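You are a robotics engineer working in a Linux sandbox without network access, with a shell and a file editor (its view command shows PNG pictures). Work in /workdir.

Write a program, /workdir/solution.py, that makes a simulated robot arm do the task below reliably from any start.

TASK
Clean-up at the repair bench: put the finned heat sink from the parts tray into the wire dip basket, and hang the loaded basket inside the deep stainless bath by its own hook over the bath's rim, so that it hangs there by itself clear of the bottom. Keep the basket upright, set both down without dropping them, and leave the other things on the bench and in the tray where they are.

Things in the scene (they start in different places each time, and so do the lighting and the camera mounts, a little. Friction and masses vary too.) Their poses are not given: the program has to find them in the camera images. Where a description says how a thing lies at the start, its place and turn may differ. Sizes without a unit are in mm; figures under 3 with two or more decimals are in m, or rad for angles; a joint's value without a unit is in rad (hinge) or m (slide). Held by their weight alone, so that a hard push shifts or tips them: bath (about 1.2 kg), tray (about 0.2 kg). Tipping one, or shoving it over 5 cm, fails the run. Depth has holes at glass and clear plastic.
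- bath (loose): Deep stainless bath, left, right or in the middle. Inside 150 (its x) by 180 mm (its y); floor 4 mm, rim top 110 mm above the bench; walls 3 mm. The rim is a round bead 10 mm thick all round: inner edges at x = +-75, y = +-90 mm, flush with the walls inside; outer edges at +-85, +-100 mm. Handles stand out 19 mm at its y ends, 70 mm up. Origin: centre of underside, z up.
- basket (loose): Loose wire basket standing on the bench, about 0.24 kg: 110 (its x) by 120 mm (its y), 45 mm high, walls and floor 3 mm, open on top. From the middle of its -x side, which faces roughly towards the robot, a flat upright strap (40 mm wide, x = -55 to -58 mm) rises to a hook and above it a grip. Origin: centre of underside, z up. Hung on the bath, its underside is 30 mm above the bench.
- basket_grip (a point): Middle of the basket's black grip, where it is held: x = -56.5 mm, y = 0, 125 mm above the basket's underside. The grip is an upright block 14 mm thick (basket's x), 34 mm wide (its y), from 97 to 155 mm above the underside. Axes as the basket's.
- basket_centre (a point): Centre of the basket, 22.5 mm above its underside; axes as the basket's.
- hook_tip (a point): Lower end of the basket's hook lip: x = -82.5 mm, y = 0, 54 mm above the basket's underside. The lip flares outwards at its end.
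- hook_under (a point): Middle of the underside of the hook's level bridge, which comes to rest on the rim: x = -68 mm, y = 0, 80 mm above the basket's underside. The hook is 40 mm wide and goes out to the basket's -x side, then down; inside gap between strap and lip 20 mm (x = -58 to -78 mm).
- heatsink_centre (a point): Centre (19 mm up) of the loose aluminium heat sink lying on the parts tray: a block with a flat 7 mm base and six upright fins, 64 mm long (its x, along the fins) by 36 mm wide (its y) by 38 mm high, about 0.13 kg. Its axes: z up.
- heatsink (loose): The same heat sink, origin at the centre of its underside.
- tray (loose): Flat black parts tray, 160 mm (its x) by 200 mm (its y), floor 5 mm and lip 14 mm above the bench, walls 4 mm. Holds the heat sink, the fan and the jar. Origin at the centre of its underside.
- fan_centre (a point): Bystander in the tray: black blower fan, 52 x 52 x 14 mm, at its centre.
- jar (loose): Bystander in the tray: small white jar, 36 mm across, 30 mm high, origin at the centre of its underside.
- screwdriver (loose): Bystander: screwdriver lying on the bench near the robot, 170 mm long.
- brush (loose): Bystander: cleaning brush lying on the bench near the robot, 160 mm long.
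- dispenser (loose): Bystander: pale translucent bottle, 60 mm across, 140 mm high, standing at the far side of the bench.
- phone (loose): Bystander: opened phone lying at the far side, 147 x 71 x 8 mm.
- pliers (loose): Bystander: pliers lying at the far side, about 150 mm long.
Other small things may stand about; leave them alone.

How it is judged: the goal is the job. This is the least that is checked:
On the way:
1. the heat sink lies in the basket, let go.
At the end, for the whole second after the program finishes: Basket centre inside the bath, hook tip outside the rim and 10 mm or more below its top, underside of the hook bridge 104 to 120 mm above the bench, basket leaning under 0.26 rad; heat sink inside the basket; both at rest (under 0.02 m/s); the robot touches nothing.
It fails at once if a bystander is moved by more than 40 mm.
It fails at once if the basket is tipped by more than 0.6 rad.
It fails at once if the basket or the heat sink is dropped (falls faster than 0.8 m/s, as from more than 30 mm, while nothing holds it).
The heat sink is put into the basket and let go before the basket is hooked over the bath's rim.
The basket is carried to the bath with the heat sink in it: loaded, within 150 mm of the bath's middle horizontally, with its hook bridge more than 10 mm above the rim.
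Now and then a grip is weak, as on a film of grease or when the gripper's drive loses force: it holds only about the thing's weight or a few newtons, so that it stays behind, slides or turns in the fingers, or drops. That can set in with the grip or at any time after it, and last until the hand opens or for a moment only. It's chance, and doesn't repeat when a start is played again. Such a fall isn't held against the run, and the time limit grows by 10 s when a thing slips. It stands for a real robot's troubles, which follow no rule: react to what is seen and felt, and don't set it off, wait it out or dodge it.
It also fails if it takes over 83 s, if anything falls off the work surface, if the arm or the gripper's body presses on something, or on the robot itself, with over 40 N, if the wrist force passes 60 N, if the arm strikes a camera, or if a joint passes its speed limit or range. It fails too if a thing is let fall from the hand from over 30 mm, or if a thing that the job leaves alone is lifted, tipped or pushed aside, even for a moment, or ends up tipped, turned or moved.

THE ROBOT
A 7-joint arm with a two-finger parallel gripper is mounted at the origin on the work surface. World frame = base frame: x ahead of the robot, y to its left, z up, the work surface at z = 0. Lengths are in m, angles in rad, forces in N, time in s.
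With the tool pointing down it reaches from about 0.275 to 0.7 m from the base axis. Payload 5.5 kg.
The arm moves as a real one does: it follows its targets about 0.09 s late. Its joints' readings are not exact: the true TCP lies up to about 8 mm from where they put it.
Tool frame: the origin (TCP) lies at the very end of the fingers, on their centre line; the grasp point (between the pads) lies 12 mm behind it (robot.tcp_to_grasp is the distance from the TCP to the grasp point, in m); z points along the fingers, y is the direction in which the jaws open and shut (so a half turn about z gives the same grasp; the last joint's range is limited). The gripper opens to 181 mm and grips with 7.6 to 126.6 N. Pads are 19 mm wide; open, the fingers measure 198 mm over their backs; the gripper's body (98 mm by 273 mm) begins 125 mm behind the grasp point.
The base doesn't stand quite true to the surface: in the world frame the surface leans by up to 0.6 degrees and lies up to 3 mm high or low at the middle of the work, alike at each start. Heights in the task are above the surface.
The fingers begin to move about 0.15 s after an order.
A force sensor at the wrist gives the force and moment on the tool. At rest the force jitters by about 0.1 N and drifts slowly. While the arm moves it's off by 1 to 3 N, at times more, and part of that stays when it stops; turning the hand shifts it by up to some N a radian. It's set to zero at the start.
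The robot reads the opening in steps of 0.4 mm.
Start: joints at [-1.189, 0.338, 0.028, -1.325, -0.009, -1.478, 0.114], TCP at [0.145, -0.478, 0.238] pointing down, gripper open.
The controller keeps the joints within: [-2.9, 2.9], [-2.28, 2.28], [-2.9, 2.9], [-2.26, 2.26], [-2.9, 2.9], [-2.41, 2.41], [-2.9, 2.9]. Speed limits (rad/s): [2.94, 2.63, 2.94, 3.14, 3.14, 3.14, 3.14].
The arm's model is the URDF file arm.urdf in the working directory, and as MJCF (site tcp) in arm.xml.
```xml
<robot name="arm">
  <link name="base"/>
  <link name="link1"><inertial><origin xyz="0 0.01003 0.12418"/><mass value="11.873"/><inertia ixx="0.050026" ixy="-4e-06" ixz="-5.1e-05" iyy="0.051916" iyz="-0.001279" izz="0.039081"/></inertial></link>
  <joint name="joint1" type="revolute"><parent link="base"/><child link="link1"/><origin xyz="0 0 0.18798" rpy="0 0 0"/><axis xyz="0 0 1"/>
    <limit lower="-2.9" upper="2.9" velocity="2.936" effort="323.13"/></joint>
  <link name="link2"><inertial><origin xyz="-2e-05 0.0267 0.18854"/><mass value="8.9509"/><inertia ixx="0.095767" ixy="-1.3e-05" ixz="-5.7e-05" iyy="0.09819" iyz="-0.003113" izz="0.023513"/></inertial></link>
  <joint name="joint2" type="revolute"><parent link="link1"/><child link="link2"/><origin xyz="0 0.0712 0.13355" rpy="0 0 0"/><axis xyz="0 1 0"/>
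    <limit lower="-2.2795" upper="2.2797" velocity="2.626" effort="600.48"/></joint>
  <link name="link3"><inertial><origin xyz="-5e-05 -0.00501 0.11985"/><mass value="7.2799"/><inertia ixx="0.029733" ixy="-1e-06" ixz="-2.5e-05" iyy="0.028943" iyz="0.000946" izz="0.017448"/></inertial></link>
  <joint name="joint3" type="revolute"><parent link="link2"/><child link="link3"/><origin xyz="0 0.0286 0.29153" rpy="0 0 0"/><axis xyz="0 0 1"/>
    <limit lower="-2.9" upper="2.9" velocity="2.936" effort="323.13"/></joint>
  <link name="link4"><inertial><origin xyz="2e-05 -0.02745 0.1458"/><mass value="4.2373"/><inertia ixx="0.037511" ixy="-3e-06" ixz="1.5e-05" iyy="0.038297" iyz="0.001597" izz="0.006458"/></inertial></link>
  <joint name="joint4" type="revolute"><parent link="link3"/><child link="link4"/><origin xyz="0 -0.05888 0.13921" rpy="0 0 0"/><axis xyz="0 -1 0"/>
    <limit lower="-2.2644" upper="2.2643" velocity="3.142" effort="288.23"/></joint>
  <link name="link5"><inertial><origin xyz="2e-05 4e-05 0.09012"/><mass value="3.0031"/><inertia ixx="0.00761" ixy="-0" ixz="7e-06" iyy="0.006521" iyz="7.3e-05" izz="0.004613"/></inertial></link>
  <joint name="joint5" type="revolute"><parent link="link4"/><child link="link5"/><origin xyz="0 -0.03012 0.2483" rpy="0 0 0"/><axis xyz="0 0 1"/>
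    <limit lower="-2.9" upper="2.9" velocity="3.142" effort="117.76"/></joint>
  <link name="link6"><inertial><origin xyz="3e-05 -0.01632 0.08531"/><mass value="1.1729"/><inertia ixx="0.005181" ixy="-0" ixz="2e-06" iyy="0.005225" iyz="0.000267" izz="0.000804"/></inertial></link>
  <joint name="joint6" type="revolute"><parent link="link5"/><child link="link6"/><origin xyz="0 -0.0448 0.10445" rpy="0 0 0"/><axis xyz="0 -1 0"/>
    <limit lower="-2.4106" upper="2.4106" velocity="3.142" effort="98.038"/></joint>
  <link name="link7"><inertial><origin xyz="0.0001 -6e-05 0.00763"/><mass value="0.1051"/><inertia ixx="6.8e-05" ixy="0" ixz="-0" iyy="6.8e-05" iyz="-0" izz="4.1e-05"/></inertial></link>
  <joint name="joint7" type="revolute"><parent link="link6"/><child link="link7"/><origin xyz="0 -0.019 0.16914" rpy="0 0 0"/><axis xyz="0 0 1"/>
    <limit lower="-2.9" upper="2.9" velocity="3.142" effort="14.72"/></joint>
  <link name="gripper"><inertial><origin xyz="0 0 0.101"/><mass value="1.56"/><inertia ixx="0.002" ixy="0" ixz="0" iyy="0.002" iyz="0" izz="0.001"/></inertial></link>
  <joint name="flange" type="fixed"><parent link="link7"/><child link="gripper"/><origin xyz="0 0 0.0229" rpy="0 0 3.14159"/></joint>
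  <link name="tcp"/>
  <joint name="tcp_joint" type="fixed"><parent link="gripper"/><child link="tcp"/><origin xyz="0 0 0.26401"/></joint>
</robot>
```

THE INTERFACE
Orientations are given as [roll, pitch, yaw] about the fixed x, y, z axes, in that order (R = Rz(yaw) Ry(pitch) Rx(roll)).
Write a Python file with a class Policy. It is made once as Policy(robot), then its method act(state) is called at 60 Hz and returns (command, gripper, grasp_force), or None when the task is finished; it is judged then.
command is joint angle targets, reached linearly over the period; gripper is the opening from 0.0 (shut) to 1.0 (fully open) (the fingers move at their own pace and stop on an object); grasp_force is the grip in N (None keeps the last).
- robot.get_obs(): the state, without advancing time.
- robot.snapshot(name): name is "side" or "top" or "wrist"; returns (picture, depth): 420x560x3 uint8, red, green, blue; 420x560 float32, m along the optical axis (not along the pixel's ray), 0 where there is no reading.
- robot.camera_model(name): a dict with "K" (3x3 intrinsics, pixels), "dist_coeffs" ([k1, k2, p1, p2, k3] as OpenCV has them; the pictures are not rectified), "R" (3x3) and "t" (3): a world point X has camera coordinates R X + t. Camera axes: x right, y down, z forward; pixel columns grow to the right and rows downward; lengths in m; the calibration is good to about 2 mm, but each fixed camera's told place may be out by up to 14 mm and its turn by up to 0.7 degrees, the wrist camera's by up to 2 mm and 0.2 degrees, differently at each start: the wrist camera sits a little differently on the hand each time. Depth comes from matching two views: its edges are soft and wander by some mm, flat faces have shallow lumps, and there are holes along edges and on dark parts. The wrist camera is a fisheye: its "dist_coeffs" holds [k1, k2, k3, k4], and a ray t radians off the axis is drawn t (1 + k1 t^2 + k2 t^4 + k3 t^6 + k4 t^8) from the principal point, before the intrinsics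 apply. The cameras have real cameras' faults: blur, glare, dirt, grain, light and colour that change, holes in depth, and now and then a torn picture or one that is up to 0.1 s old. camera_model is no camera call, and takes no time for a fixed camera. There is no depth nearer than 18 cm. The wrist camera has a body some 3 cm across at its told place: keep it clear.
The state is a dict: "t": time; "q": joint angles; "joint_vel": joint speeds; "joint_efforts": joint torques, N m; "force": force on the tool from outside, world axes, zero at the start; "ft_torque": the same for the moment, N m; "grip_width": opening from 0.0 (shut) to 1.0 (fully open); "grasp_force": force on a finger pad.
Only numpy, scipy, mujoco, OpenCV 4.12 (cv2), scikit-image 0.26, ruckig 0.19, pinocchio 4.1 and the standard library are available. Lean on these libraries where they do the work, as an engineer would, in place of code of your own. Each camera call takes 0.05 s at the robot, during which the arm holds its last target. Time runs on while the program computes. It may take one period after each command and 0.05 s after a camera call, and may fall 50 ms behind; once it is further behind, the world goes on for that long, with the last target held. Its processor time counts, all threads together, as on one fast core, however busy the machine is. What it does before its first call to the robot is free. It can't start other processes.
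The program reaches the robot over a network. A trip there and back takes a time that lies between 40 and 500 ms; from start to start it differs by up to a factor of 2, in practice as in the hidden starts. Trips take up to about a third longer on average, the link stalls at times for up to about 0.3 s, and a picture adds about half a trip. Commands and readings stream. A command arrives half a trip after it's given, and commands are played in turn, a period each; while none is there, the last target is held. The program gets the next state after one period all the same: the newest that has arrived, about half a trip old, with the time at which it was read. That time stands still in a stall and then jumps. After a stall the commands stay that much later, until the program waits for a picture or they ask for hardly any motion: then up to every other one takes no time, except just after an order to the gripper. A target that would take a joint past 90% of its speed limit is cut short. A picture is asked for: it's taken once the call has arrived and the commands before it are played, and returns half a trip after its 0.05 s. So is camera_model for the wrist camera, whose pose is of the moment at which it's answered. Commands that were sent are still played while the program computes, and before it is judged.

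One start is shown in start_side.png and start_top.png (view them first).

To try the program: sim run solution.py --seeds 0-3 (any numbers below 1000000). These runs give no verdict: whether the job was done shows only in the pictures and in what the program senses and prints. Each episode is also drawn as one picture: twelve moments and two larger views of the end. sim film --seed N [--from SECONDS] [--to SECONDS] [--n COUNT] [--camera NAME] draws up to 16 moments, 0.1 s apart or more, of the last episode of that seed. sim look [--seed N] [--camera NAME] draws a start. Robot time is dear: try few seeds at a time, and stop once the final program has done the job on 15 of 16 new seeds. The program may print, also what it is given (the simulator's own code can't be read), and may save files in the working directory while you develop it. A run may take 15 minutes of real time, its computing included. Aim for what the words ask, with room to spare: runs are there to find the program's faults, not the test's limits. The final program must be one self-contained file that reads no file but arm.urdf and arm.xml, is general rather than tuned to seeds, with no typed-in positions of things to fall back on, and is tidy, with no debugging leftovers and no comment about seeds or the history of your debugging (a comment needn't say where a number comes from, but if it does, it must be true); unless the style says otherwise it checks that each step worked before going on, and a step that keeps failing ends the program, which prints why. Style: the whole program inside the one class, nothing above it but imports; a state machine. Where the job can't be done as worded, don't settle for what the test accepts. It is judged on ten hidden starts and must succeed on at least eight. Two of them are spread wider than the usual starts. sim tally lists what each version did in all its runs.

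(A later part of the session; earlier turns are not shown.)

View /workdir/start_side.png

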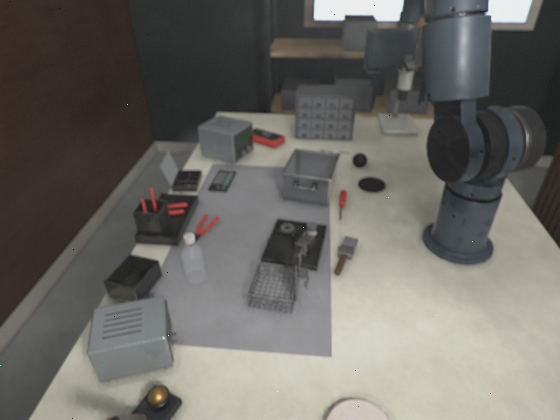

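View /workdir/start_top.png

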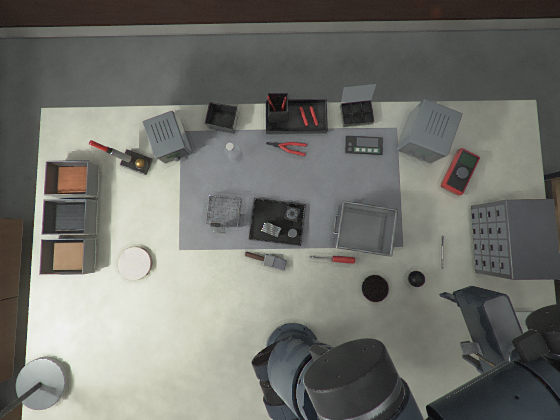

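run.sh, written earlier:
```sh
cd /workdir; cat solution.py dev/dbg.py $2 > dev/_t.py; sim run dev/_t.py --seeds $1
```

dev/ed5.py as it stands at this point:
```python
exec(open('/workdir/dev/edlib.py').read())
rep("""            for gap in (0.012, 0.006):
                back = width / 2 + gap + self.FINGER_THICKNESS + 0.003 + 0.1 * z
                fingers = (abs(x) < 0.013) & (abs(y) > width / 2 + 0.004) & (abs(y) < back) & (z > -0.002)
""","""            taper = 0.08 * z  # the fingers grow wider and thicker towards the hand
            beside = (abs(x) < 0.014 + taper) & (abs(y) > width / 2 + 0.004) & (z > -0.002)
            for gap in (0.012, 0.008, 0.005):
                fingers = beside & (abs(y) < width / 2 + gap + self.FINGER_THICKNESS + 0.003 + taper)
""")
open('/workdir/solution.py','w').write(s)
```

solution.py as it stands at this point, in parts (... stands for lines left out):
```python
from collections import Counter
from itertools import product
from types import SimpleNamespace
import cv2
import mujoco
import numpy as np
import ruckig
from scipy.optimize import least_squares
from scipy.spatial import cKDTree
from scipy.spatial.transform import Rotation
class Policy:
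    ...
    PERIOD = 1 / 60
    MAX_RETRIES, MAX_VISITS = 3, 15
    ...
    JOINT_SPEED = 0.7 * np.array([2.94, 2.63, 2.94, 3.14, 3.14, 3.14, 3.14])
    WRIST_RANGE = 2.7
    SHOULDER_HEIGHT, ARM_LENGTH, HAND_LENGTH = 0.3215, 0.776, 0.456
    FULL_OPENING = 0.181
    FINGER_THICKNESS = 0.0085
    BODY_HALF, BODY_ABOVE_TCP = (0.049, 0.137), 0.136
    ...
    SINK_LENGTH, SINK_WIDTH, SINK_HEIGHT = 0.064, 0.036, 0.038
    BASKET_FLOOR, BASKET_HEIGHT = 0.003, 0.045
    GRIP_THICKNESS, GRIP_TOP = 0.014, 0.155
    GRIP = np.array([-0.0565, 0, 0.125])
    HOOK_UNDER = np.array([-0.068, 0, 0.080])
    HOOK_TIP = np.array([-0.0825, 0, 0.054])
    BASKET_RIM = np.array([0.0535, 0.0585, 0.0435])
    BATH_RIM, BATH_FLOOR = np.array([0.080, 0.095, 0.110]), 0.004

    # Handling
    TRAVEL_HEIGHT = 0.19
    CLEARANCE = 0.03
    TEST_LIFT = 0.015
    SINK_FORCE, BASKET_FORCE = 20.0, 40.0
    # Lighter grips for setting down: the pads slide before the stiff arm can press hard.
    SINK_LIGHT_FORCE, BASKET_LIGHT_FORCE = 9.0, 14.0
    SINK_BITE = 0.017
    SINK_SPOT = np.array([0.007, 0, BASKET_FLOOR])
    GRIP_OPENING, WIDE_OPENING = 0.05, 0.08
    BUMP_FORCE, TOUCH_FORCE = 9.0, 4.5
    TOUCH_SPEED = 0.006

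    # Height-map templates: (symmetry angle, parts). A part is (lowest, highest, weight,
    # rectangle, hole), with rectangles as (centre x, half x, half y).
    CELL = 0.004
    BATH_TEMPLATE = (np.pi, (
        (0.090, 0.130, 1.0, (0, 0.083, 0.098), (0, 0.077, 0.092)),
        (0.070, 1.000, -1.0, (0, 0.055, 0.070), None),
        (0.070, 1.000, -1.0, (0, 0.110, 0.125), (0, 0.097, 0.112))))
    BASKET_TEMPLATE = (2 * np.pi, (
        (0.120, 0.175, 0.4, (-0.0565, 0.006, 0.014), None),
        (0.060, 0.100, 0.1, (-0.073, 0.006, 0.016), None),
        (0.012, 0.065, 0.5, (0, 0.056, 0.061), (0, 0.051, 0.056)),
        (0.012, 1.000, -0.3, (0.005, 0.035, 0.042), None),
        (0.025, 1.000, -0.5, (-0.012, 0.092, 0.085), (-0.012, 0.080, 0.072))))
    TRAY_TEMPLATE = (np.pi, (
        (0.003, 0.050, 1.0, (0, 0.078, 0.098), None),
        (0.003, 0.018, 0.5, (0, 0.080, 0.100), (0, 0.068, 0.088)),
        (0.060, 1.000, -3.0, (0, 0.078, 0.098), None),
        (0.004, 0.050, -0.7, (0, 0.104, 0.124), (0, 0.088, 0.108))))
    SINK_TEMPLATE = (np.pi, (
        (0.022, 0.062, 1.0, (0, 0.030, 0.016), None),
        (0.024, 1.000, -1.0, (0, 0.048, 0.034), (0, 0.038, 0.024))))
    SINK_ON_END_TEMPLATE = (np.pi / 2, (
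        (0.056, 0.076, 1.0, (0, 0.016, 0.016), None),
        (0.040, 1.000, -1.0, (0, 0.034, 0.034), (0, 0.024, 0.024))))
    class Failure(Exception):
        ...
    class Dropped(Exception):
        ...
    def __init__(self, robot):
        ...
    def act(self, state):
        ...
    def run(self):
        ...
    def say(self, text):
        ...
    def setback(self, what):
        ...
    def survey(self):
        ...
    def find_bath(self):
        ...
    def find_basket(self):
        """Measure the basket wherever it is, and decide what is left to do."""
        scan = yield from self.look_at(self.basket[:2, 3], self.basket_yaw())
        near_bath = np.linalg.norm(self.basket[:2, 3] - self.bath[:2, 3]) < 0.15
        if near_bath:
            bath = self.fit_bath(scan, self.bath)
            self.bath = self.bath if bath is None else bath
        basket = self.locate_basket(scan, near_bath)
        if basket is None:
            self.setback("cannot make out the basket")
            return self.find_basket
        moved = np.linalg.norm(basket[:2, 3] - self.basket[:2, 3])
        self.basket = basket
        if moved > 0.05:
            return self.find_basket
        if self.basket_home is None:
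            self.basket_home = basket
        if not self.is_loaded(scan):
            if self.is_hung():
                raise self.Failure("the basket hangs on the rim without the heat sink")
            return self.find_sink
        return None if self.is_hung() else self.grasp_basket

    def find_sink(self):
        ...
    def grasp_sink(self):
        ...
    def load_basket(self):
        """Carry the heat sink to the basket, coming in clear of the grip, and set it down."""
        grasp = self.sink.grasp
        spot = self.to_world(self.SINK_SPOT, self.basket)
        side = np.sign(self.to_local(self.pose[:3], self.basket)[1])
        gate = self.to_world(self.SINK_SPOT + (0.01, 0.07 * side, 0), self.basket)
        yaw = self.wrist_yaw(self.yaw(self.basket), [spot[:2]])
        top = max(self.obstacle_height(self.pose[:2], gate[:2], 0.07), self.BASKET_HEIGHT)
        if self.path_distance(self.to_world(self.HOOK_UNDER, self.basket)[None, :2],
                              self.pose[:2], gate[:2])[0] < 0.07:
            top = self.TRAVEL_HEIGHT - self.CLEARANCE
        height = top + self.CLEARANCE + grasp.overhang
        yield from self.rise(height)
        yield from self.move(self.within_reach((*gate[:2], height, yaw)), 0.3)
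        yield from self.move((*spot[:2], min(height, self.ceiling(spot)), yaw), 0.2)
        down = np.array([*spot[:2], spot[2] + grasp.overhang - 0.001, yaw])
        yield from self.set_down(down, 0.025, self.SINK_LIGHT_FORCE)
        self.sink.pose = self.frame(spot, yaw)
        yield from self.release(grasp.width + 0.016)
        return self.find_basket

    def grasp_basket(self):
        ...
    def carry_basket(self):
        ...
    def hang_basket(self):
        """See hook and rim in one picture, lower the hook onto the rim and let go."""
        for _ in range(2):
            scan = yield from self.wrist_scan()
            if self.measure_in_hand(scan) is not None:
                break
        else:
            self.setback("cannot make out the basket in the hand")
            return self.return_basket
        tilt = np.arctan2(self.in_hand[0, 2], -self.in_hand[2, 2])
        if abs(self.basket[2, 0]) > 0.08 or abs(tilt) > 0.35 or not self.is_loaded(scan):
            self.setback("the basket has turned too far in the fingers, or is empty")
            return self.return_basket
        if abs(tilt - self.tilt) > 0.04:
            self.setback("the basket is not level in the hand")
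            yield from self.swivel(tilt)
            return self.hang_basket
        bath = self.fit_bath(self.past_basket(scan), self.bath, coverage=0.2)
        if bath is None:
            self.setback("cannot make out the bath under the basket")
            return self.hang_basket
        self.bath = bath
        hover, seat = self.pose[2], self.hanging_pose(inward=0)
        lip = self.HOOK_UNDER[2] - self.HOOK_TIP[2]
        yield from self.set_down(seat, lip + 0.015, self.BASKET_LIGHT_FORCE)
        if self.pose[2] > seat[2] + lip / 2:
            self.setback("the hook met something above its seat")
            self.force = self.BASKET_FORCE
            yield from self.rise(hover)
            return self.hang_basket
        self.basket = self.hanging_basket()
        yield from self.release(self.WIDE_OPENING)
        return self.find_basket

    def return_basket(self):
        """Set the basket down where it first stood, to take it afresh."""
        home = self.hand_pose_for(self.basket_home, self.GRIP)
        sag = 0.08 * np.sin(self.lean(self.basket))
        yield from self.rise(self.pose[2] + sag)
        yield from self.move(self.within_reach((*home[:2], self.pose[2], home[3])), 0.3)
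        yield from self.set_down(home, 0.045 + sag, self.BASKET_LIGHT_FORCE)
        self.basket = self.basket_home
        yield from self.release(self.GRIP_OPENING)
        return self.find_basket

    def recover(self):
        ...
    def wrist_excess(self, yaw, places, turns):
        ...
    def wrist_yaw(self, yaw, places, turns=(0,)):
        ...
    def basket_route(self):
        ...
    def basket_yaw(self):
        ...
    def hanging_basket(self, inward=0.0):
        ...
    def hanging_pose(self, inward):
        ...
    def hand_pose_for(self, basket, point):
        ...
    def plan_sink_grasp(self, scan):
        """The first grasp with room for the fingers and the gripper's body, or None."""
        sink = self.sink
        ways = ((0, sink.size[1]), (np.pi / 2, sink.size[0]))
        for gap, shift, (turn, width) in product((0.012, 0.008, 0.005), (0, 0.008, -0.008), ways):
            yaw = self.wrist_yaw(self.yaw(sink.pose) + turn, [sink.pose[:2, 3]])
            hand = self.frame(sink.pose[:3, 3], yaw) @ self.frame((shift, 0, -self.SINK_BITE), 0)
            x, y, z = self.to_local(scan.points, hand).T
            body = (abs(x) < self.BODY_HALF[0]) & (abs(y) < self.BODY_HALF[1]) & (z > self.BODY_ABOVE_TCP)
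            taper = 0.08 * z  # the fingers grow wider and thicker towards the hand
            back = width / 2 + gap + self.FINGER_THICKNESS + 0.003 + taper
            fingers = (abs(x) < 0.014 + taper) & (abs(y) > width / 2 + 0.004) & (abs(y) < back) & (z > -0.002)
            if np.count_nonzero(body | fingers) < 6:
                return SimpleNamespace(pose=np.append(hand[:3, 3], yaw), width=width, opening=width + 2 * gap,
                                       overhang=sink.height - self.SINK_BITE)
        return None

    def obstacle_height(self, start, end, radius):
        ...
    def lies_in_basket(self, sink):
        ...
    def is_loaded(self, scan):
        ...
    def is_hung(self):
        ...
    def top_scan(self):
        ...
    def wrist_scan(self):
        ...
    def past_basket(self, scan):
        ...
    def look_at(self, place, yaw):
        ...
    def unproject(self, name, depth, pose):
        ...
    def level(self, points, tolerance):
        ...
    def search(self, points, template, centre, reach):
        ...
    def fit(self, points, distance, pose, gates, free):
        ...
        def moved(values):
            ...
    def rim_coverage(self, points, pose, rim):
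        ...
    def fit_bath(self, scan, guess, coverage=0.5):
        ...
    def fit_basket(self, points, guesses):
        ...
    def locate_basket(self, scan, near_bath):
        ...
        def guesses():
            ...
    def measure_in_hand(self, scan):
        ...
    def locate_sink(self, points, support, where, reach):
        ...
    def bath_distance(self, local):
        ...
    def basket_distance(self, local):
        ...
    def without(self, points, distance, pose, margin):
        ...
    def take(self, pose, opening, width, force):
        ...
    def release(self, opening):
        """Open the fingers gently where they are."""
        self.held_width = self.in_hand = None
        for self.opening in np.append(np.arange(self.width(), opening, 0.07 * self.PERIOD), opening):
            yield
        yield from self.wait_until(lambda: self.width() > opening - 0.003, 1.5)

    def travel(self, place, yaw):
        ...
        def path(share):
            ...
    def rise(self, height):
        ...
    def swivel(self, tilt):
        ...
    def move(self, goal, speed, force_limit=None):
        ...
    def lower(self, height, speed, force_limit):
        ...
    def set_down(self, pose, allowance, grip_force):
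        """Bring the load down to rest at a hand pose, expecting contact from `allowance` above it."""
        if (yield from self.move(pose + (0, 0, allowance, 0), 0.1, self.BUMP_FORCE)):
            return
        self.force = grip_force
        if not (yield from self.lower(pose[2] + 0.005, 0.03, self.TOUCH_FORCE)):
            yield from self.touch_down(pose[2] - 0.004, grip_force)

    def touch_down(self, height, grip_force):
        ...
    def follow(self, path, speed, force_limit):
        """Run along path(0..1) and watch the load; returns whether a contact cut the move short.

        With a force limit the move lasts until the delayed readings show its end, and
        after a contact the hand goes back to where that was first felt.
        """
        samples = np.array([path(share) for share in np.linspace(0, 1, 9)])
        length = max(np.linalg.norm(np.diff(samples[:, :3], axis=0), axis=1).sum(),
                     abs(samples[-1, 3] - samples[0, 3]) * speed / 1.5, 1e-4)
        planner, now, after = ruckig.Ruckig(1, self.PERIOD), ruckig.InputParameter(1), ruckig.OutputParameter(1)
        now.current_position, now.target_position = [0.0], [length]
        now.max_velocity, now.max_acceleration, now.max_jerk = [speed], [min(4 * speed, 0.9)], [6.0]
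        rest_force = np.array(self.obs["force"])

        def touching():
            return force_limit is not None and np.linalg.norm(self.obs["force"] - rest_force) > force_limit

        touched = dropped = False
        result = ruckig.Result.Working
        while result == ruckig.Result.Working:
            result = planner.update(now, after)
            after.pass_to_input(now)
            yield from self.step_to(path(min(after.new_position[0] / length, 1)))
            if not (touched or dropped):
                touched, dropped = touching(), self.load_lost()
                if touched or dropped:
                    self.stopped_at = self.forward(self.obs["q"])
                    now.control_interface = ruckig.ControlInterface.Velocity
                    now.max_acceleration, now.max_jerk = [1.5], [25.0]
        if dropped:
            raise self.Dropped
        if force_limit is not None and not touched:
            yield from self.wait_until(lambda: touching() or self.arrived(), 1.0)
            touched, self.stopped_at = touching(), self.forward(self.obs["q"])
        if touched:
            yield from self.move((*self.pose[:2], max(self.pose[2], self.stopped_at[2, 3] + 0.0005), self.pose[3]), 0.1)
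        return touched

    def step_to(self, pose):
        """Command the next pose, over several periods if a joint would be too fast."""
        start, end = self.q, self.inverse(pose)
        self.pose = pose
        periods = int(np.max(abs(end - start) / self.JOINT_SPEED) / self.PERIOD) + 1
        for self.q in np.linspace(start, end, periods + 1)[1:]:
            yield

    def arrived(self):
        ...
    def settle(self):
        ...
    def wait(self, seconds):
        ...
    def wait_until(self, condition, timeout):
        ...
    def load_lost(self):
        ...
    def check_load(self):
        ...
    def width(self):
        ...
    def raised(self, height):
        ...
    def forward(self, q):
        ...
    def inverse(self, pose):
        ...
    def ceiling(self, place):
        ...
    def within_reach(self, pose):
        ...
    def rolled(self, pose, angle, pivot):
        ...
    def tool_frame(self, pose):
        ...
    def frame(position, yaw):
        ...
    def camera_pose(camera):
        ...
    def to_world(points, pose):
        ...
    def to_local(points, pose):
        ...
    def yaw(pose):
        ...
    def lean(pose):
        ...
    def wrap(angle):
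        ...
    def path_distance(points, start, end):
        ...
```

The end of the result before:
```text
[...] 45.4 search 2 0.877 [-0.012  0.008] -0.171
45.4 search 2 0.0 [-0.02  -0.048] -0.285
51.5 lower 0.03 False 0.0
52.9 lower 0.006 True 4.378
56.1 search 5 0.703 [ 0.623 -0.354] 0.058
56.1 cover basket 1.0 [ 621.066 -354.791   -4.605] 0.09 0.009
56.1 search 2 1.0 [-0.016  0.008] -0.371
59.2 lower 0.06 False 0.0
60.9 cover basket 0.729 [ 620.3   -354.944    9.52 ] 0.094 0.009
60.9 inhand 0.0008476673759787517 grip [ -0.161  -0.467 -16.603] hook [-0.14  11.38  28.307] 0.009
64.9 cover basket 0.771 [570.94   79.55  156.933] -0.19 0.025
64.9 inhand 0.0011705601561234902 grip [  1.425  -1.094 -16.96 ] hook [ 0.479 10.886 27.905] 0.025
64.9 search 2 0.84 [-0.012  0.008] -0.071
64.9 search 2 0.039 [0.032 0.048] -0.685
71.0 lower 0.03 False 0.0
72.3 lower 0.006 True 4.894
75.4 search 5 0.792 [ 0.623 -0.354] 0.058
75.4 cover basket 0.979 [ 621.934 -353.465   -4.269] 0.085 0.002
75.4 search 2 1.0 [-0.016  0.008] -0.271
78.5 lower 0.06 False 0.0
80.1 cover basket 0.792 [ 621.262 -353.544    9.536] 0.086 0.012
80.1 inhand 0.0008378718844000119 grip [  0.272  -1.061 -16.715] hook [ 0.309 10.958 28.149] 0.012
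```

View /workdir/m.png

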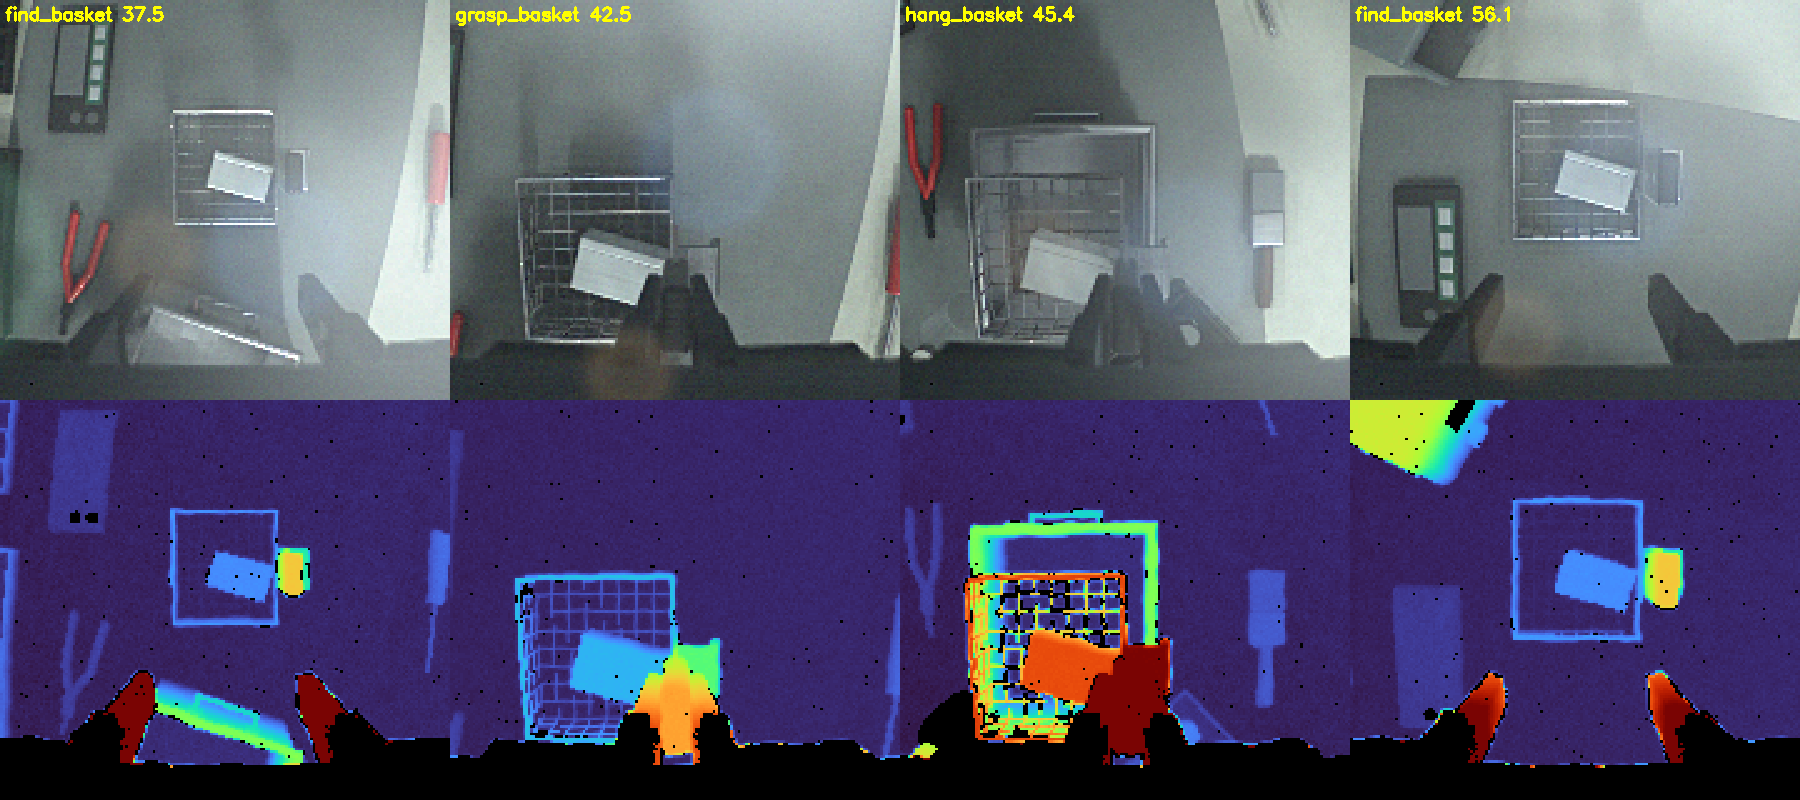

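```bash
cd /workdir; cat > dev/ed8.py <<'E'
exec(open('/workdir/dev/edlib.py').read())
rep(" or abs(tilt) > 0.35 or not self.is_loaded(scan):"," or abs(tilt) > 0.35:")
rep("turned too far in the fingers, or is empty","turned too far in the fingers")
rep("TRAVEL_HEIGHT = 0.19","TRAVEL_HEIGHT = 0.215")
rep("top = self.TRAVEL_HEIGHT - self.CLEARANCE","top = max(top, self.GRIP_TOP)")
rep("""        if not self.is_loaded(scan):
            if self.is_hung():
                raise self.Failure("the basket hangs on the rim without the heat sink")
            return self.find_sink
        return None if self.is_hung() else self.grasp_basket
""","""        if not self.is_hung():
            return self.grasp_basket if self.is_loaded(scan) else self.find_sink
        if not self.is_loaded(scan):
            self.setback("no heat sink shows in the hanging basket")
            return self.find_basket
        return None
""")
rep("""        yield from self.set_down(down, 0.025, self.SINK_LIGHT_FORCE)
""","""        yield from self.set_down(down, 0.025, self.SINK_LIGHT_FORCE)
        if self.pose[2] > down[2] + 0.022:
            self.setback("the heat sink met something above the basket's floor")
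            self.force = self.SINK_FORCE
            return self.load_basket
""")
rep("""        yield from self.set_down(home, 0.045 + sag, self.BASKET_LIGHT_FORCE)
""","""        yield from self.set_down(home, 0.045 + sag, self.BASKET_LIGHT_FORCE)
        if self.pose[2] > home[2] + 0.045 + sag:
            self.setback("the basket met something above the bench")
            return self.return_basket
""")
rep("pose[2] + 0.005, 0.03, self.TOUCH_FORCE","pose[2] + 0.005, 0.03, self.BUMP_FORCE")
rep("""            if np.count_nonzero(body | fingers) < 6:""","""            slides = (abs(x) < 0.035) & (abs(y) < back + 0.035) & (z > self.BODY_ABOVE_TCP - 0.018)
            if np.count_nonzero(body | slides | fingers) < 6:""")
rep("""        for self.opening in np.append(np.arange(self.width(), opening, 0.07 * self.PERIOD), opening):
            yield
""","""        self.opening = self.width()
        while self.opening < opening:
            self.opening += 0.07 * self.PERIOD
            yield
""")
rep("""        for self.q in np.linspace(start, end, periods + 1)[1:]:
            yield
""","""        for q in np.linspace(start, end, periods + 1)[1:]:
            self.q = q
            yield
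""")
rep("""            yield from self.move((*self.pose[:2], max(self.pose[2], self.stopped_at[2, 3] + 0.0005), self.pose[3]), 0.1)""","""            yield from self.move(self.raised(max(self.stopped_at[2, 3] + 0.0005 - self.pose[2], 0)), 0.1)""")
rep("after a contact the hand goes back to where","after a contact the hand goes back up to where")
rep("    # Height-map templates: (symmetry angle, parts). A part is (lowest, highest, weight,\n    # rectangle, hole), with rectangles as (centre x, half x, half y).","    # Height-map templates: (symmetry angle, parts). A part is (lowest, highest, weight,\n    # rectangle, hole) and scores the share of its area that lies between the two heights.\n    # Rectangles are (centre x, half x, half y).")
open('/workdir/solution.py','w').write(s)
E
python dev/ed8.py; sed -n 305,470p solution.py; for x in "28 c" "29 d"; do set -- $x; bash dev/run.sh $1 dev/inj_$2.py | grep -v -e printed: -e ' run$'; done
```

```text
            scan = yield from self.wrist_scan()
            if self.measure_in_hand(scan) is not None:
                break
        else:
            self.setback("cannot make out the basket in the hand")
            return self.return_basket
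        tilt = np.arctan2(self.in_hand[0, 2], -self.in_hand[2, 2])
        if abs(self.basket[2, 0]) > 0.08 or abs(tilt) > 0.35:
            self.setback("the basket has turned too far in the fingers")
            return self.return_basket
        if abs(tilt - self.tilt) > 0.04:
            self.setback("the basket is not level in the hand")
            yield from self.swivel(tilt)
            return self.hang_basket
        bath = self.fit_bath(self.past_basket(scan), self.bath, coverage=0.2)
        if bath is None:
            self.setback("cannot make out the bath under the basket")
            return self.hang_basket
        self.bath = bath
        hover, seat = self.pose[2], self.hanging_pose(inward=0)
        lip = self.HOOK_UNDER[2] - self.HOOK_TIP[2]
        yield from self.set_down(seat, lip + 0.015, self.BASKET_LIGHT_FORCE)
        if self.pose[2] > seat[2] + lip / 2:
            self.setback("the hook met something above its seat")
            self.force = self.BASKET_FORCE
            yield from self.rise(hover)
            return self.hang_basket
        self.basket = self.hanging_basket()
        yield from self.release(self.WIDE_OPENING)
        return self.find_basket

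    def return_basket(self):
        """Set the basket down where it first stood, to take it afresh."""
        home = self.hand_pose_for(self.basket_home, self.GRIP)
        sag = 0.08 * np.sin(self.lean(self.basket))
        yield from self.rise(self.pose[2] + sag)
        yield from self.move(self.within_reach((*home[:2], self.pose[2], home[3])), 0.3)
        yield from self.set_down(home, 0.045 + sag, self.BASKET_LIGHT_FORCE)
        if self.pose[2] > home[2] + 0.045 + sag:
            self.setback("the basket met something above the bench")
            return self.return_basket
        self.basket = self.basket_home
        yield from self.release(self.GRIP_OPENING)
        return self.find_basket

    def recover(self):
        """After a drop, look for what fell below the place where the hand lost it."""
        had_basket = self.in_hand is not None
        if had_basket:
            self.basket = self.stopped_at @ self.in_hand
        place = (self.basket if had_basket else self.stopped_at)[:3, 3]
        self.sink.pose = self.frame(place, self.pose[3])
        self.sink_search_radius = 0.2
        self.held_width = self.in_hand = None
        yield from self.move(self.raised(0.01), 0.08)
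        return self.find_basket if np.linalg.norm(place[:2] - self.basket[:2, 3]) < 0.2 else self.find_sink

    # ---------------------------------------------------------------- planning

    def wrist_excess(self, yaw, places, turns):
        """How far the last joint would pass its range, with the hand turned by `turns` at `places`."""
        angles = [np.arctan2(y, x) + 0.05 / np.hypot(x, y) - yaw - turn for (x, y), turn in zip(places, turns)]
        return max(0, np.max(np.abs(angles)) - self.WRIST_RANGE)

    def wrist_yaw(self, yaw, places, turns=(0,)):
        """Of the hand yaws that give the same grasp, a near one that the last joint allows."""
        bearing = np.arctan2(places[0][1], places[0][0])
        return min(yaw + np.pi * np.arange(-3, 4), key=lambda option: (
            self.wrist_excess(option, places, turns), abs(option - bearing) + 0.5 * abs(option - self.pose[3])))

    def basket_route(self):
        """Where the grip is and will be, and how far the hand has turned at each place."""
        poses = (self.basket, self.hanging_basket())
        return ([self.to_world(self.GRIP, pose)[:2] for pose in poses],
                [self.wrap(self.yaw(pose) - self.yaw(self.basket)) for pose in poses])

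    def basket_yaw(self):
        """Hand yaw with the jaws across the grip's flat faces, good for the hanging too."""
        return self.wrist_yaw(self.yaw(self.basket) + np.pi / 2, *self.basket_route())

    def hanging_basket(self, inward=0.0):
        """The basket's pose with its hook on the middle of the bath's -x rim."""
        seat = np.array([inward - self.BATH_RIM[0], 0, self.BATH_RIM[2]])
        return self.bath @ self.frame(seat - self.HOOK_UNDER, 0)

    def hanging_pose(self, inward):
        return self.hand_pose_for(self.hanging_basket(inward), self.HOOK_UNDER)

    def hand_pose_for(self, basket, point):
        """Hand pose that gives the held basket this yaw, and this place at one of its points."""
        yaw = self.pose[3] + self.wrap(self.yaw(basket) - self.yaw(self.tool_frame(self.pose) @ self.in_hand))
        offset = self.to_world(point, self.tool_frame((0, 0, 0, yaw)) @ self.in_hand)
        return np.append(self.to_world(point, basket) - offset, yaw)

    def plan_sink_grasp(self, scan):
        """The first grasp with room for the fingers and the gripper's body, or None."""
        sink = self.sink
        ways = ((0, sink.size[1]), (np.pi / 2, sink.size[0]))
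        for gap, shift, (turn, width) in product((0.012, 0.008, 0.005), (0, 0.008, -0.008), ways):
            yaw = self.wrist_yaw(self.yaw(sink.pose) + turn, [sink.pose[:2, 3]])
            hand = self.frame(sink.pose[:3, 3], yaw) @ self.frame((shift, 0, -self.SINK_BITE), 0)
            x, y, z = self.to_local(scan.points, hand).T
            body = (abs(x) < self.BODY_HALF[0]) & (abs(y) < self.BODY_HALF[1]) & (z > self.BODY_ABOVE_TCP)
            taper = 0.08 * z  # the fingers grow wider and thicker towards the hand
            back = width / 2 + gap + self.FINGER_THICKNESS + 0.003 + taper
            fingers = (abs(x) < 0.014 + taper) & (abs(y) > width / 2 + 0.004) & (abs(y) < back) & (z > -0.002)
            slides = (abs(x) < 0.035) & (abs(y) < back + 0.035) & (z > self.BODY_ABOVE_TCP - 0.018)
            if np.count_nonzero(body | slides | fingers) < 6:
                return SimpleNamespace(pose=np.append(hand[:3, 3], yaw), width=width, opening=width + 2 * gap,
                                       overhang=sink.height - self.SINK_BITE)
        return None

    def obstacle_height(self, start, end, radius):
        """Height of the tallest thing that the overview shows along a straight path."""
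        heights = self.obstacles[self.path_distance(self.obstacles[:, :2], start, end) < radius, 2]
        return np.sort(heights)[-5] if len(heights) >= 5 else 0.0

    def lies_in_basket(self, sink):
        x, y, top = self.to_local(sink.pose[:3, 3], self.basket)
        return abs(x) < 0.04 and abs(y) < 0.045 and top < sink.height + 0.012

    def is_loaded(self, scan):
        points = self.without(scan.points, self.basket_distance, self.basket, 0.004)
        points = points[np.all(abs(self.to_local(points, self.basket)[:, :2]) < self.BASKET_RIM[:2] - 0.003, axis=1)]
        sink = self.locate_sink(points, self.basket, self.basket[:2, 3], 0.045)
        return sink is not None and self.lies_in_basket(sink)

    def is_hung(self):
        """Whether the basket hangs inside the bath by its hook, clear of the floor."""
        in_bath = np.linalg.inv(self.bath) @ self.basket
        tip, bridge = self.to_world(self.HOOK_TIP, in_bath), self.to_world(self.HOOK_UNDER, in_bath)
        inside = np.all(abs(in_bath[:2, 3]) < self.BATH_RIM[:2])
        hooked = np.any(abs(tip[:2]) > self.BATH_RIM[:2]) and tip[2] < self.BATH_RIM[2] - 0.012
        seated = abs(bridge[2] - self.BATH_RIM[2]) < 0.005
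        clear = in_bath[2, 3] - abs(in_bath[2, :2]) @ self.BASKET_RIM[:2] > self.BATH_FLOOR + 0.002
        return inside and hooked and seated and clear and self.lean(in_bath) < 0.22

    # -------------------------------------------------------------- perception

    def top_scan(self):
        camera = self.robot.camera_model("top")
        _, depth = self.robot.snapshot("top")
        points = self.unproject("top", depth, self.camera_pose(camera))[depth > 0]
        return self.level(points[(abs(points[:, 0] - 0.5) < 0.35) & (abs(points[:, 1]) < 0.7)], 0.004)

    def wrist_scan(self):
        """Points seen by the wrist camera once the arm is still, without the hand itself."""
        yield from self.settle()
        _, depth = self.robot.snapshot("wrist")
        self.obs = self.robot.get_obs()
        self.check_load()
        tool = self.forward(self.obs["q"])
        local = self.unproject("wrist", depth, self.mount)
        x, y, z = local.transpose(2, 0, 1)
        behind_pad = abs(y) - self.width() / 2
        fingers = (abs(x) < 0.02) & (behind_pad > -0.004) & (behind_pad < 0.03) & (z < 0.004)
        fingers = cv2.dilate(fingers.astype(np.uint8), np.ones((5, 5))) > 0
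        past_body = x - self.mount[0, 3] > -0.46 * (z - self.mount[2, 3])
        keep = (depth > 0) & ~fingers & past_body & (np.hypot(x - self.mount[0, 3], y) < 0.35)
        scan = self.level(self.to_world(local[keep], tool), 0.002)
        scan.tool = tool
        return scan

    def past_basket(self, scan):
        """The scan without what is seen through the held basket, whose mesh spoils the depth."""
        local = self.to_local(scan.points, self.basket)
seed 28: ran (64.51 s, 2.54 s of it while the program computed)
  peaks (forces smoothed over 0.04 s; joint_speed as a share of its limit): {'wrist_N': 31.47, 'joint_speed': 0.5}
    [ 31.6 s] the basket slides in the fingers
    [ 44.0 s] the load fell from the fingers
    final: tip [-92.8   0.7  85.3] bridge [-74.6   0.7 108.9] lean 0.149 low 11.3 bath moved [-1.3  3.3]
    [ 63.0 s] done: the loaded basket hangs on the rim
    survey@0.0 find_bath@0.0 find_basket@3.4 find_sink@5.9 grasp_sink@8.8 load_basket@13.9 find_basket@23.1 grasp_basket@26.6 find_basket@33.7 grasp_basket@36.1 carry_basket@41.0 recover@44.0 find_basket@44.4 find_basket@45.5 grasp_basket@47.1 carry_basket@52.2 hang_basket@54.6 find_basket@61.1 data/r_216320.pkl
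seed 28 drawn, picture: /workdir/pics/film_68_28.png
seed 29: ran (50.85 s, 1.92 s of it while the program computed)
  peaks (forces smoothed over 0.04 s; joint_speed as a share of its limit): {'wrist_N': 19.45, 'joint_speed': 0.61}
    [ 32.8 s] the load fell from the fingers
    final: tip [-69.9  -3.1  57.4] bridge [-55.4  -3.2  83.4] lean 0.001 low 3.2 bath moved [1.5 1.5]
    final: tip [-92.8  -0.   85.4] bridge [-7.450e+01 -1.000e-01  1.089e+02] lean 0.15 low 11.5 bath moved [-0.4  1.7]
    [ 49.3 s] done: the loaded basket hangs on the rim
    survey@0.0 find_bath@0.0 find_basket@3.9 find_sink@6.0 grasp_sink@8.7 load_basket@13.8 find_basket@20.4 grasp_basket@24.1 carry_basket@28.9 hang_basket@31.5 recover@32.8 find_basket@33.2 grasp_basket@34.7 carry_basket@39.6 hang_basket@41.1 find_basket@47.3 data/r_214957.pkl
seed 29 drawn, picture: /workdir/pics/film_69_29.png
```

```bash
cd /workdir; sim run solution.py --seeds 100-107 | grep -v -e printed: 
```

```text
seed 100: ran (45.09 s, 1.46 s of it while the program computed)
  peaks (forces smoothed over 0.04 s; joint_speed as a share of its limit): {'wrist_N': 23.1, 'joint_speed': 0.5}
    [ 43.6 s] done: the loaded basket hangs on the rim
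seed 101: ran (41.77 s, 1.42 s of it while the program computed)
  peaks (forces smoothed over 0.04 s; joint_speed as a share of its limit): {'wrist_N': 20.6, 'joint_speed': 0.66}
    [ 40.3 s] done: the loaded basket hangs on the rim
seed 102: ran (43.83 s, 1.42 s of it while the program computed)
  peaks (forces smoothed over 0.04 s; joint_speed as a share of its limit): {'wrist_N': 19.93, 'joint_speed': 0.51}
    [ 42.4 s] done: the loaded basket hangs on the rim
seed 103: ran (44.51 s, 1.49 s of it while the program computed)
  peaks (forces smoothed over 0.04 s; joint_speed as a share of its limit): {'wrist_N': 24.08, 'joint_speed': 0.5}
    [ 43.1 s] done: the loaded basket hangs on the rim
seed 104: ran (55.04 s, 1.81 s of it while the program computed)
  peaks (forces smoothed over 0.04 s; joint_speed as a share of its limit): {'wrist_N': 27.79, 'joint_speed': 0.5}
    [ 29.6 s] the basket slides in the fingers
    [ 53.6 s] done: the loaded basket hangs on the rim
seed 105: ran (44.68 s, 1.48 s of it while the program computed)
  peaks (forces smoothed over 0.04 s; joint_speed as a share of its limit): {'wrist_N': 17.2, 'joint_speed': 0.49}
    [ 43.2 s] done: the loaded basket hangs on the rim
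seed 106: ran (42.89 s, 1.46 s of it while the program computed)
  peaks (forces smoothed over 0.04 s; joint_speed as a share of its limit): {'wrist_N': 33.21, 'joint_speed': 0.49}
    [ 41.4 s] done: the loaded basket hangs on the rim
seed 107: ran (44.38 s, 1.46 s of it while the program computed)
  peaks (forces smoothed over 0.04 s; joint_speed as a share of its limit): {'wrist_N': 24.16, 'joint_speed': 0.64}
    [ 42.9 s] done: the loaded basket hangs on the rim
seed 100 drawn, picture: /workdir/pics/film_77_100.png
seed 101 drawn, picture: /workdir/pics/film_77_101.png
seed 102 drawn, picture: /workdir/pics/film_77_102.png
seed 103 drawn, picture: /workdir/pics/film_77_103.png
seed 104 drawn, picture: /workdir/pics/film_77_104.png
seed 105 drawn, picture: /workdir/pics/film_77_105.png
seed 106 drawn, picture: /workdir/pics/film_77_106.png
seed 107 drawn, picture: /workdir/pics/film_77_107.png
8 run
```

```bash
cd /workdir; sim run solution.py --seeds 108-115 | grep -v -e printed: -e drawn; python - <<'E'
import cv2,glob,numpy as np
T=[]
for s in range(100,116):
    f=sorted(glob.glob(f'pics/film_*_{s}.png'))[-1];I=cv2.imread(f)
    a=cv2.resize(I[830:950,230:370],(240,206),interpolation=cv2.INTER_CUBIC)
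    st=I[0:225,0:300][60:200,30:230];en=I[450:675,900:1200][60:200,30:230]
    t=np.hstack([a,cv2.resize(st,(294,206)),cv2.resize(en,(294,206))]);cv2.putText(t,str(s),(3,18),0,.6,(0,255,255),2);T.append(t)
cv2.imwrite('m.png',np.vstack([np.hstack(T[i:i+2]) for i in range(0,16,2)]))
E
```

View /workdir/m.png

```text
seed 108: ran (53.77 s, 1.45 s of it while the program computed)
  peaks (forces smoothed over 0.04 s; joint_speed as a share of its limit): {'wrist_N': 24.91, 'joint_speed': 0.64}
    [ 14.3 s] the heat sink slides in the fingers
    [ 52.3 s] done: the loaded basket hangs on the rim
seed 109: ran (43.18 s, 1.38 s of it while the program computed)
  peaks (forces smoothed over 0.04 s; joint_speed as a share of its limit): {'wrist_N': 20.85, 'joint_speed': 0.64}
    [ 41.7 s] done: the loaded basket hangs on the rim
seed 110: ran (43.03 s, 1.5 s of it while the program computed)
  peaks (forces smoothed over 0.04 s; joint_speed as a share of its limit): {'wrist_N': 20.81, 'joint_speed': 0.55}
    [ 41.6 s] done: the loaded basket hangs on the rim
seed 111: ran (44.42 s, 1.38 s of it while the program computed)
  peaks (forces smoothed over 0.04 s; joint_speed as a share of its limit): {'wrist_N': 23.02, 'joint_speed': 0.67}
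    [ 42.9 s] done: the loaded basket hangs on the rim
seed 112: ran (43.25 s, 1.41 s of it while the program computed)
  peaks (forces smoothed over 0.04 s; joint_speed as a share of its limit): {'wrist_N': 24.77, 'joint_speed': 0.62}
    [ 41.8 s] done: the loaded basket hangs on the rim
seed 113: ran (58.09 s, 1.72 s of it while the program computed)
  peaks (forces smoothed over 0.04 s; joint_speed as a share of its limit): {'wrist_N': 29.15, 'joint_speed': 0.5}
    [ 33.9 s] the basket slides in the fingers
    [ 56.6 s] done: the loaded basket hangs on the rim
seed 114: ran (44.06 s, 1.47 s of it while the program computed)
  peaks (forces smoothed over 0.04 s; joint_speed as a share of its limit): {'wrist_N': 21.52, 'joint_speed': 0.5}
    [ 42.6 s] done: the loaded basket hangs on the rim
seed 115: ran (44.14 s, 1.38 s of it while the program computed)
  peaks (forces smoothed over 0.04 s; joint_speed as a share of its limit): {'wrist_N': 19.04, 'joint_speed': 0.5}
    [ 42.7 s] done: the loaded basket hangs on the rim
8 run
```

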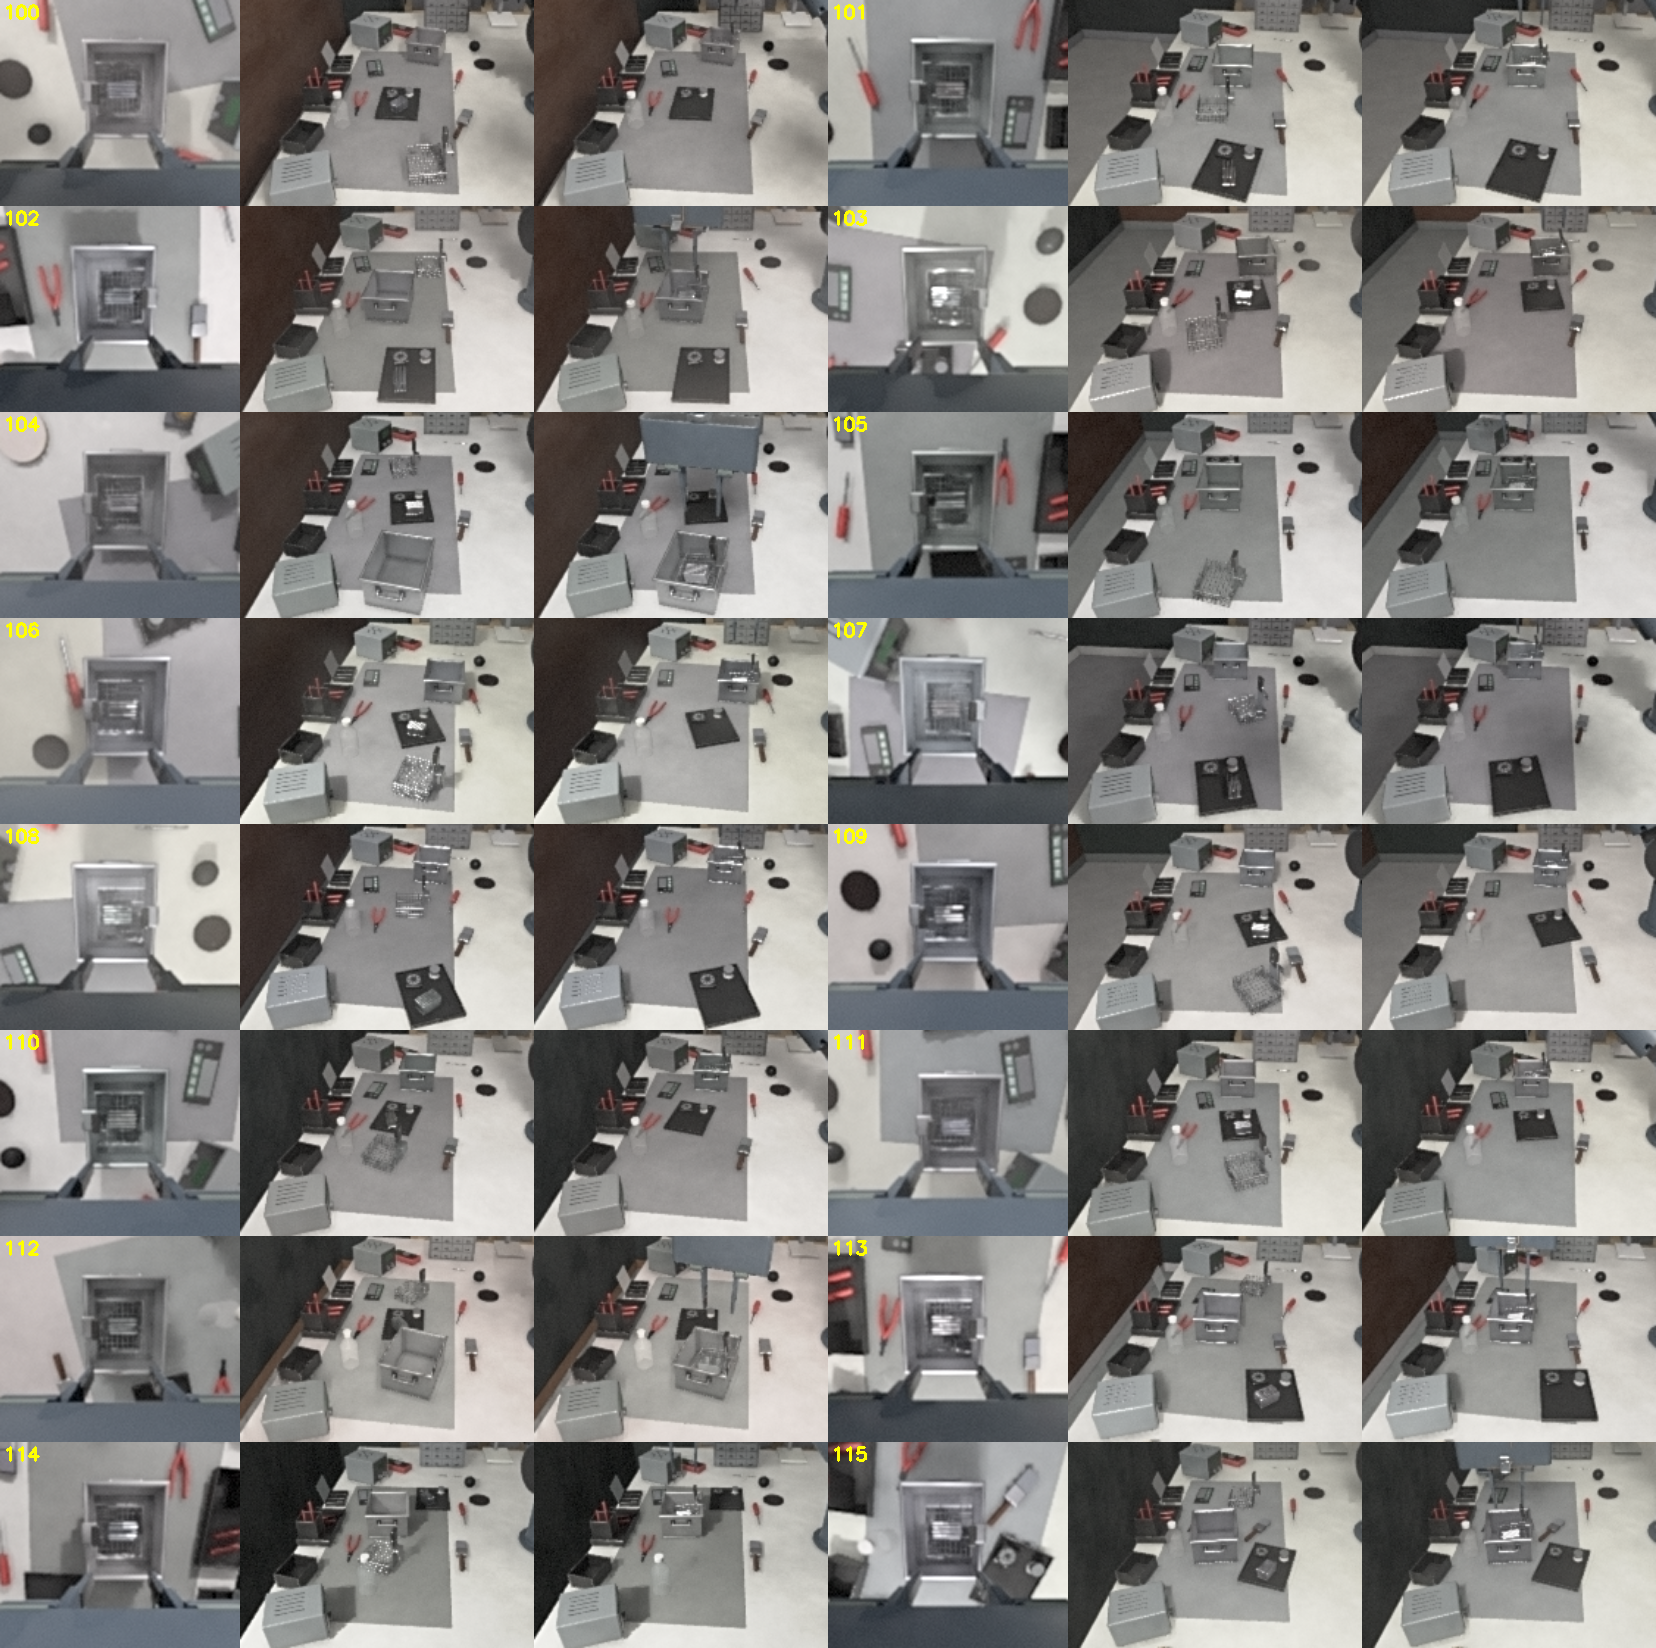

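```bash
cd /workdir; sim tally | cut -c1-200 | tail -40; python - <<'E'
import re
s=open('solution.py').read()
names=set(re.findall(r'def (\w+)',s))|set(re.findall(r'\b[A-Z][A-Z_]{3,}\b',s))
print('unused:',[n for n in names if len(re.findall(r'\b%s\b'%n,s))<2]); print(len(s.splitlines()),max(map(len,s.splitlines())),re.findall(r'(?i)seed|debug|pickle|open\(',s))
E
```

```text
versions 1-6: 46 runs
version 7, dev/_t.py: 8 runs, on seeds 10-17; peak wrist force 28 N, highest fall 1 mm, largest shift of a thing to be left alone 0 mm
version 8, dev/_t.py: 2 runs, on seeds 18-19; peak wrist force 58 N, highest fall 83 mm, largest shift of a thing to be left alone 2 mm
version 9, dev/_t.py: 1 runs, on seeds 20; peak wrist force 26 N, highest fall 97 mm, largest shift of a thing to be left alone 0 mm
version 10, dev/_t.py: 2 runs, on seeds 21,24; peak wrist force 20 N, highest fall 106 mm, largest shift of a thing to be left alone 4 mm
version 11, dev/_t.py: 1 runs, on seeds 22; peak wrist force 32 N, highest fall 84 mm, largest shift of a thing to be left alone 0 mm
version 12, dev/_t.py: 1 runs, on seeds 23; peak wrist force 26 N, highest fall 14 mm, largest shift of a thing to be left alone 0 mm
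version 13, dev/_t.py: 2 runs, on seeds 21,25; peak wrist force 16 N, highest fall 115 mm, largest shift of a thing to be left alone 1 mm
version 14, dev/_t.py: 2 runs, on seeds 26-27; peak wrist force 29 N, highest fall 108 mm, largest shift of a thing to be left alone 2 mm
version 15, dev/_t.py: 2 runs, on seeds 21,28; peak wrist force 30 N, highest fall 111 mm, largest shift of a thing to be left alone 2 mm
version 16, dev/_t.py: 1 runs, on seeds 28; peak wrist force 32 N, highest fall 78 mm, largest shift of a thing to be left alone 0 mm
version 17, dev/_t.py: 1 runs, on seeds 29; peak wrist force 19 N, highest fall 84 mm, largest shift of a thing to be left alone 0 mm
version 18, solution.py as it stands: 16 runs, on seeds 100-115; peak wrist force 33 N, highest fall 1 mm, largest shift of a thing to be left alone 0 mm
unused: ['TM_CCORR', 'MORPH_CLOSE', 'act', '__init__']
891 117 []
```

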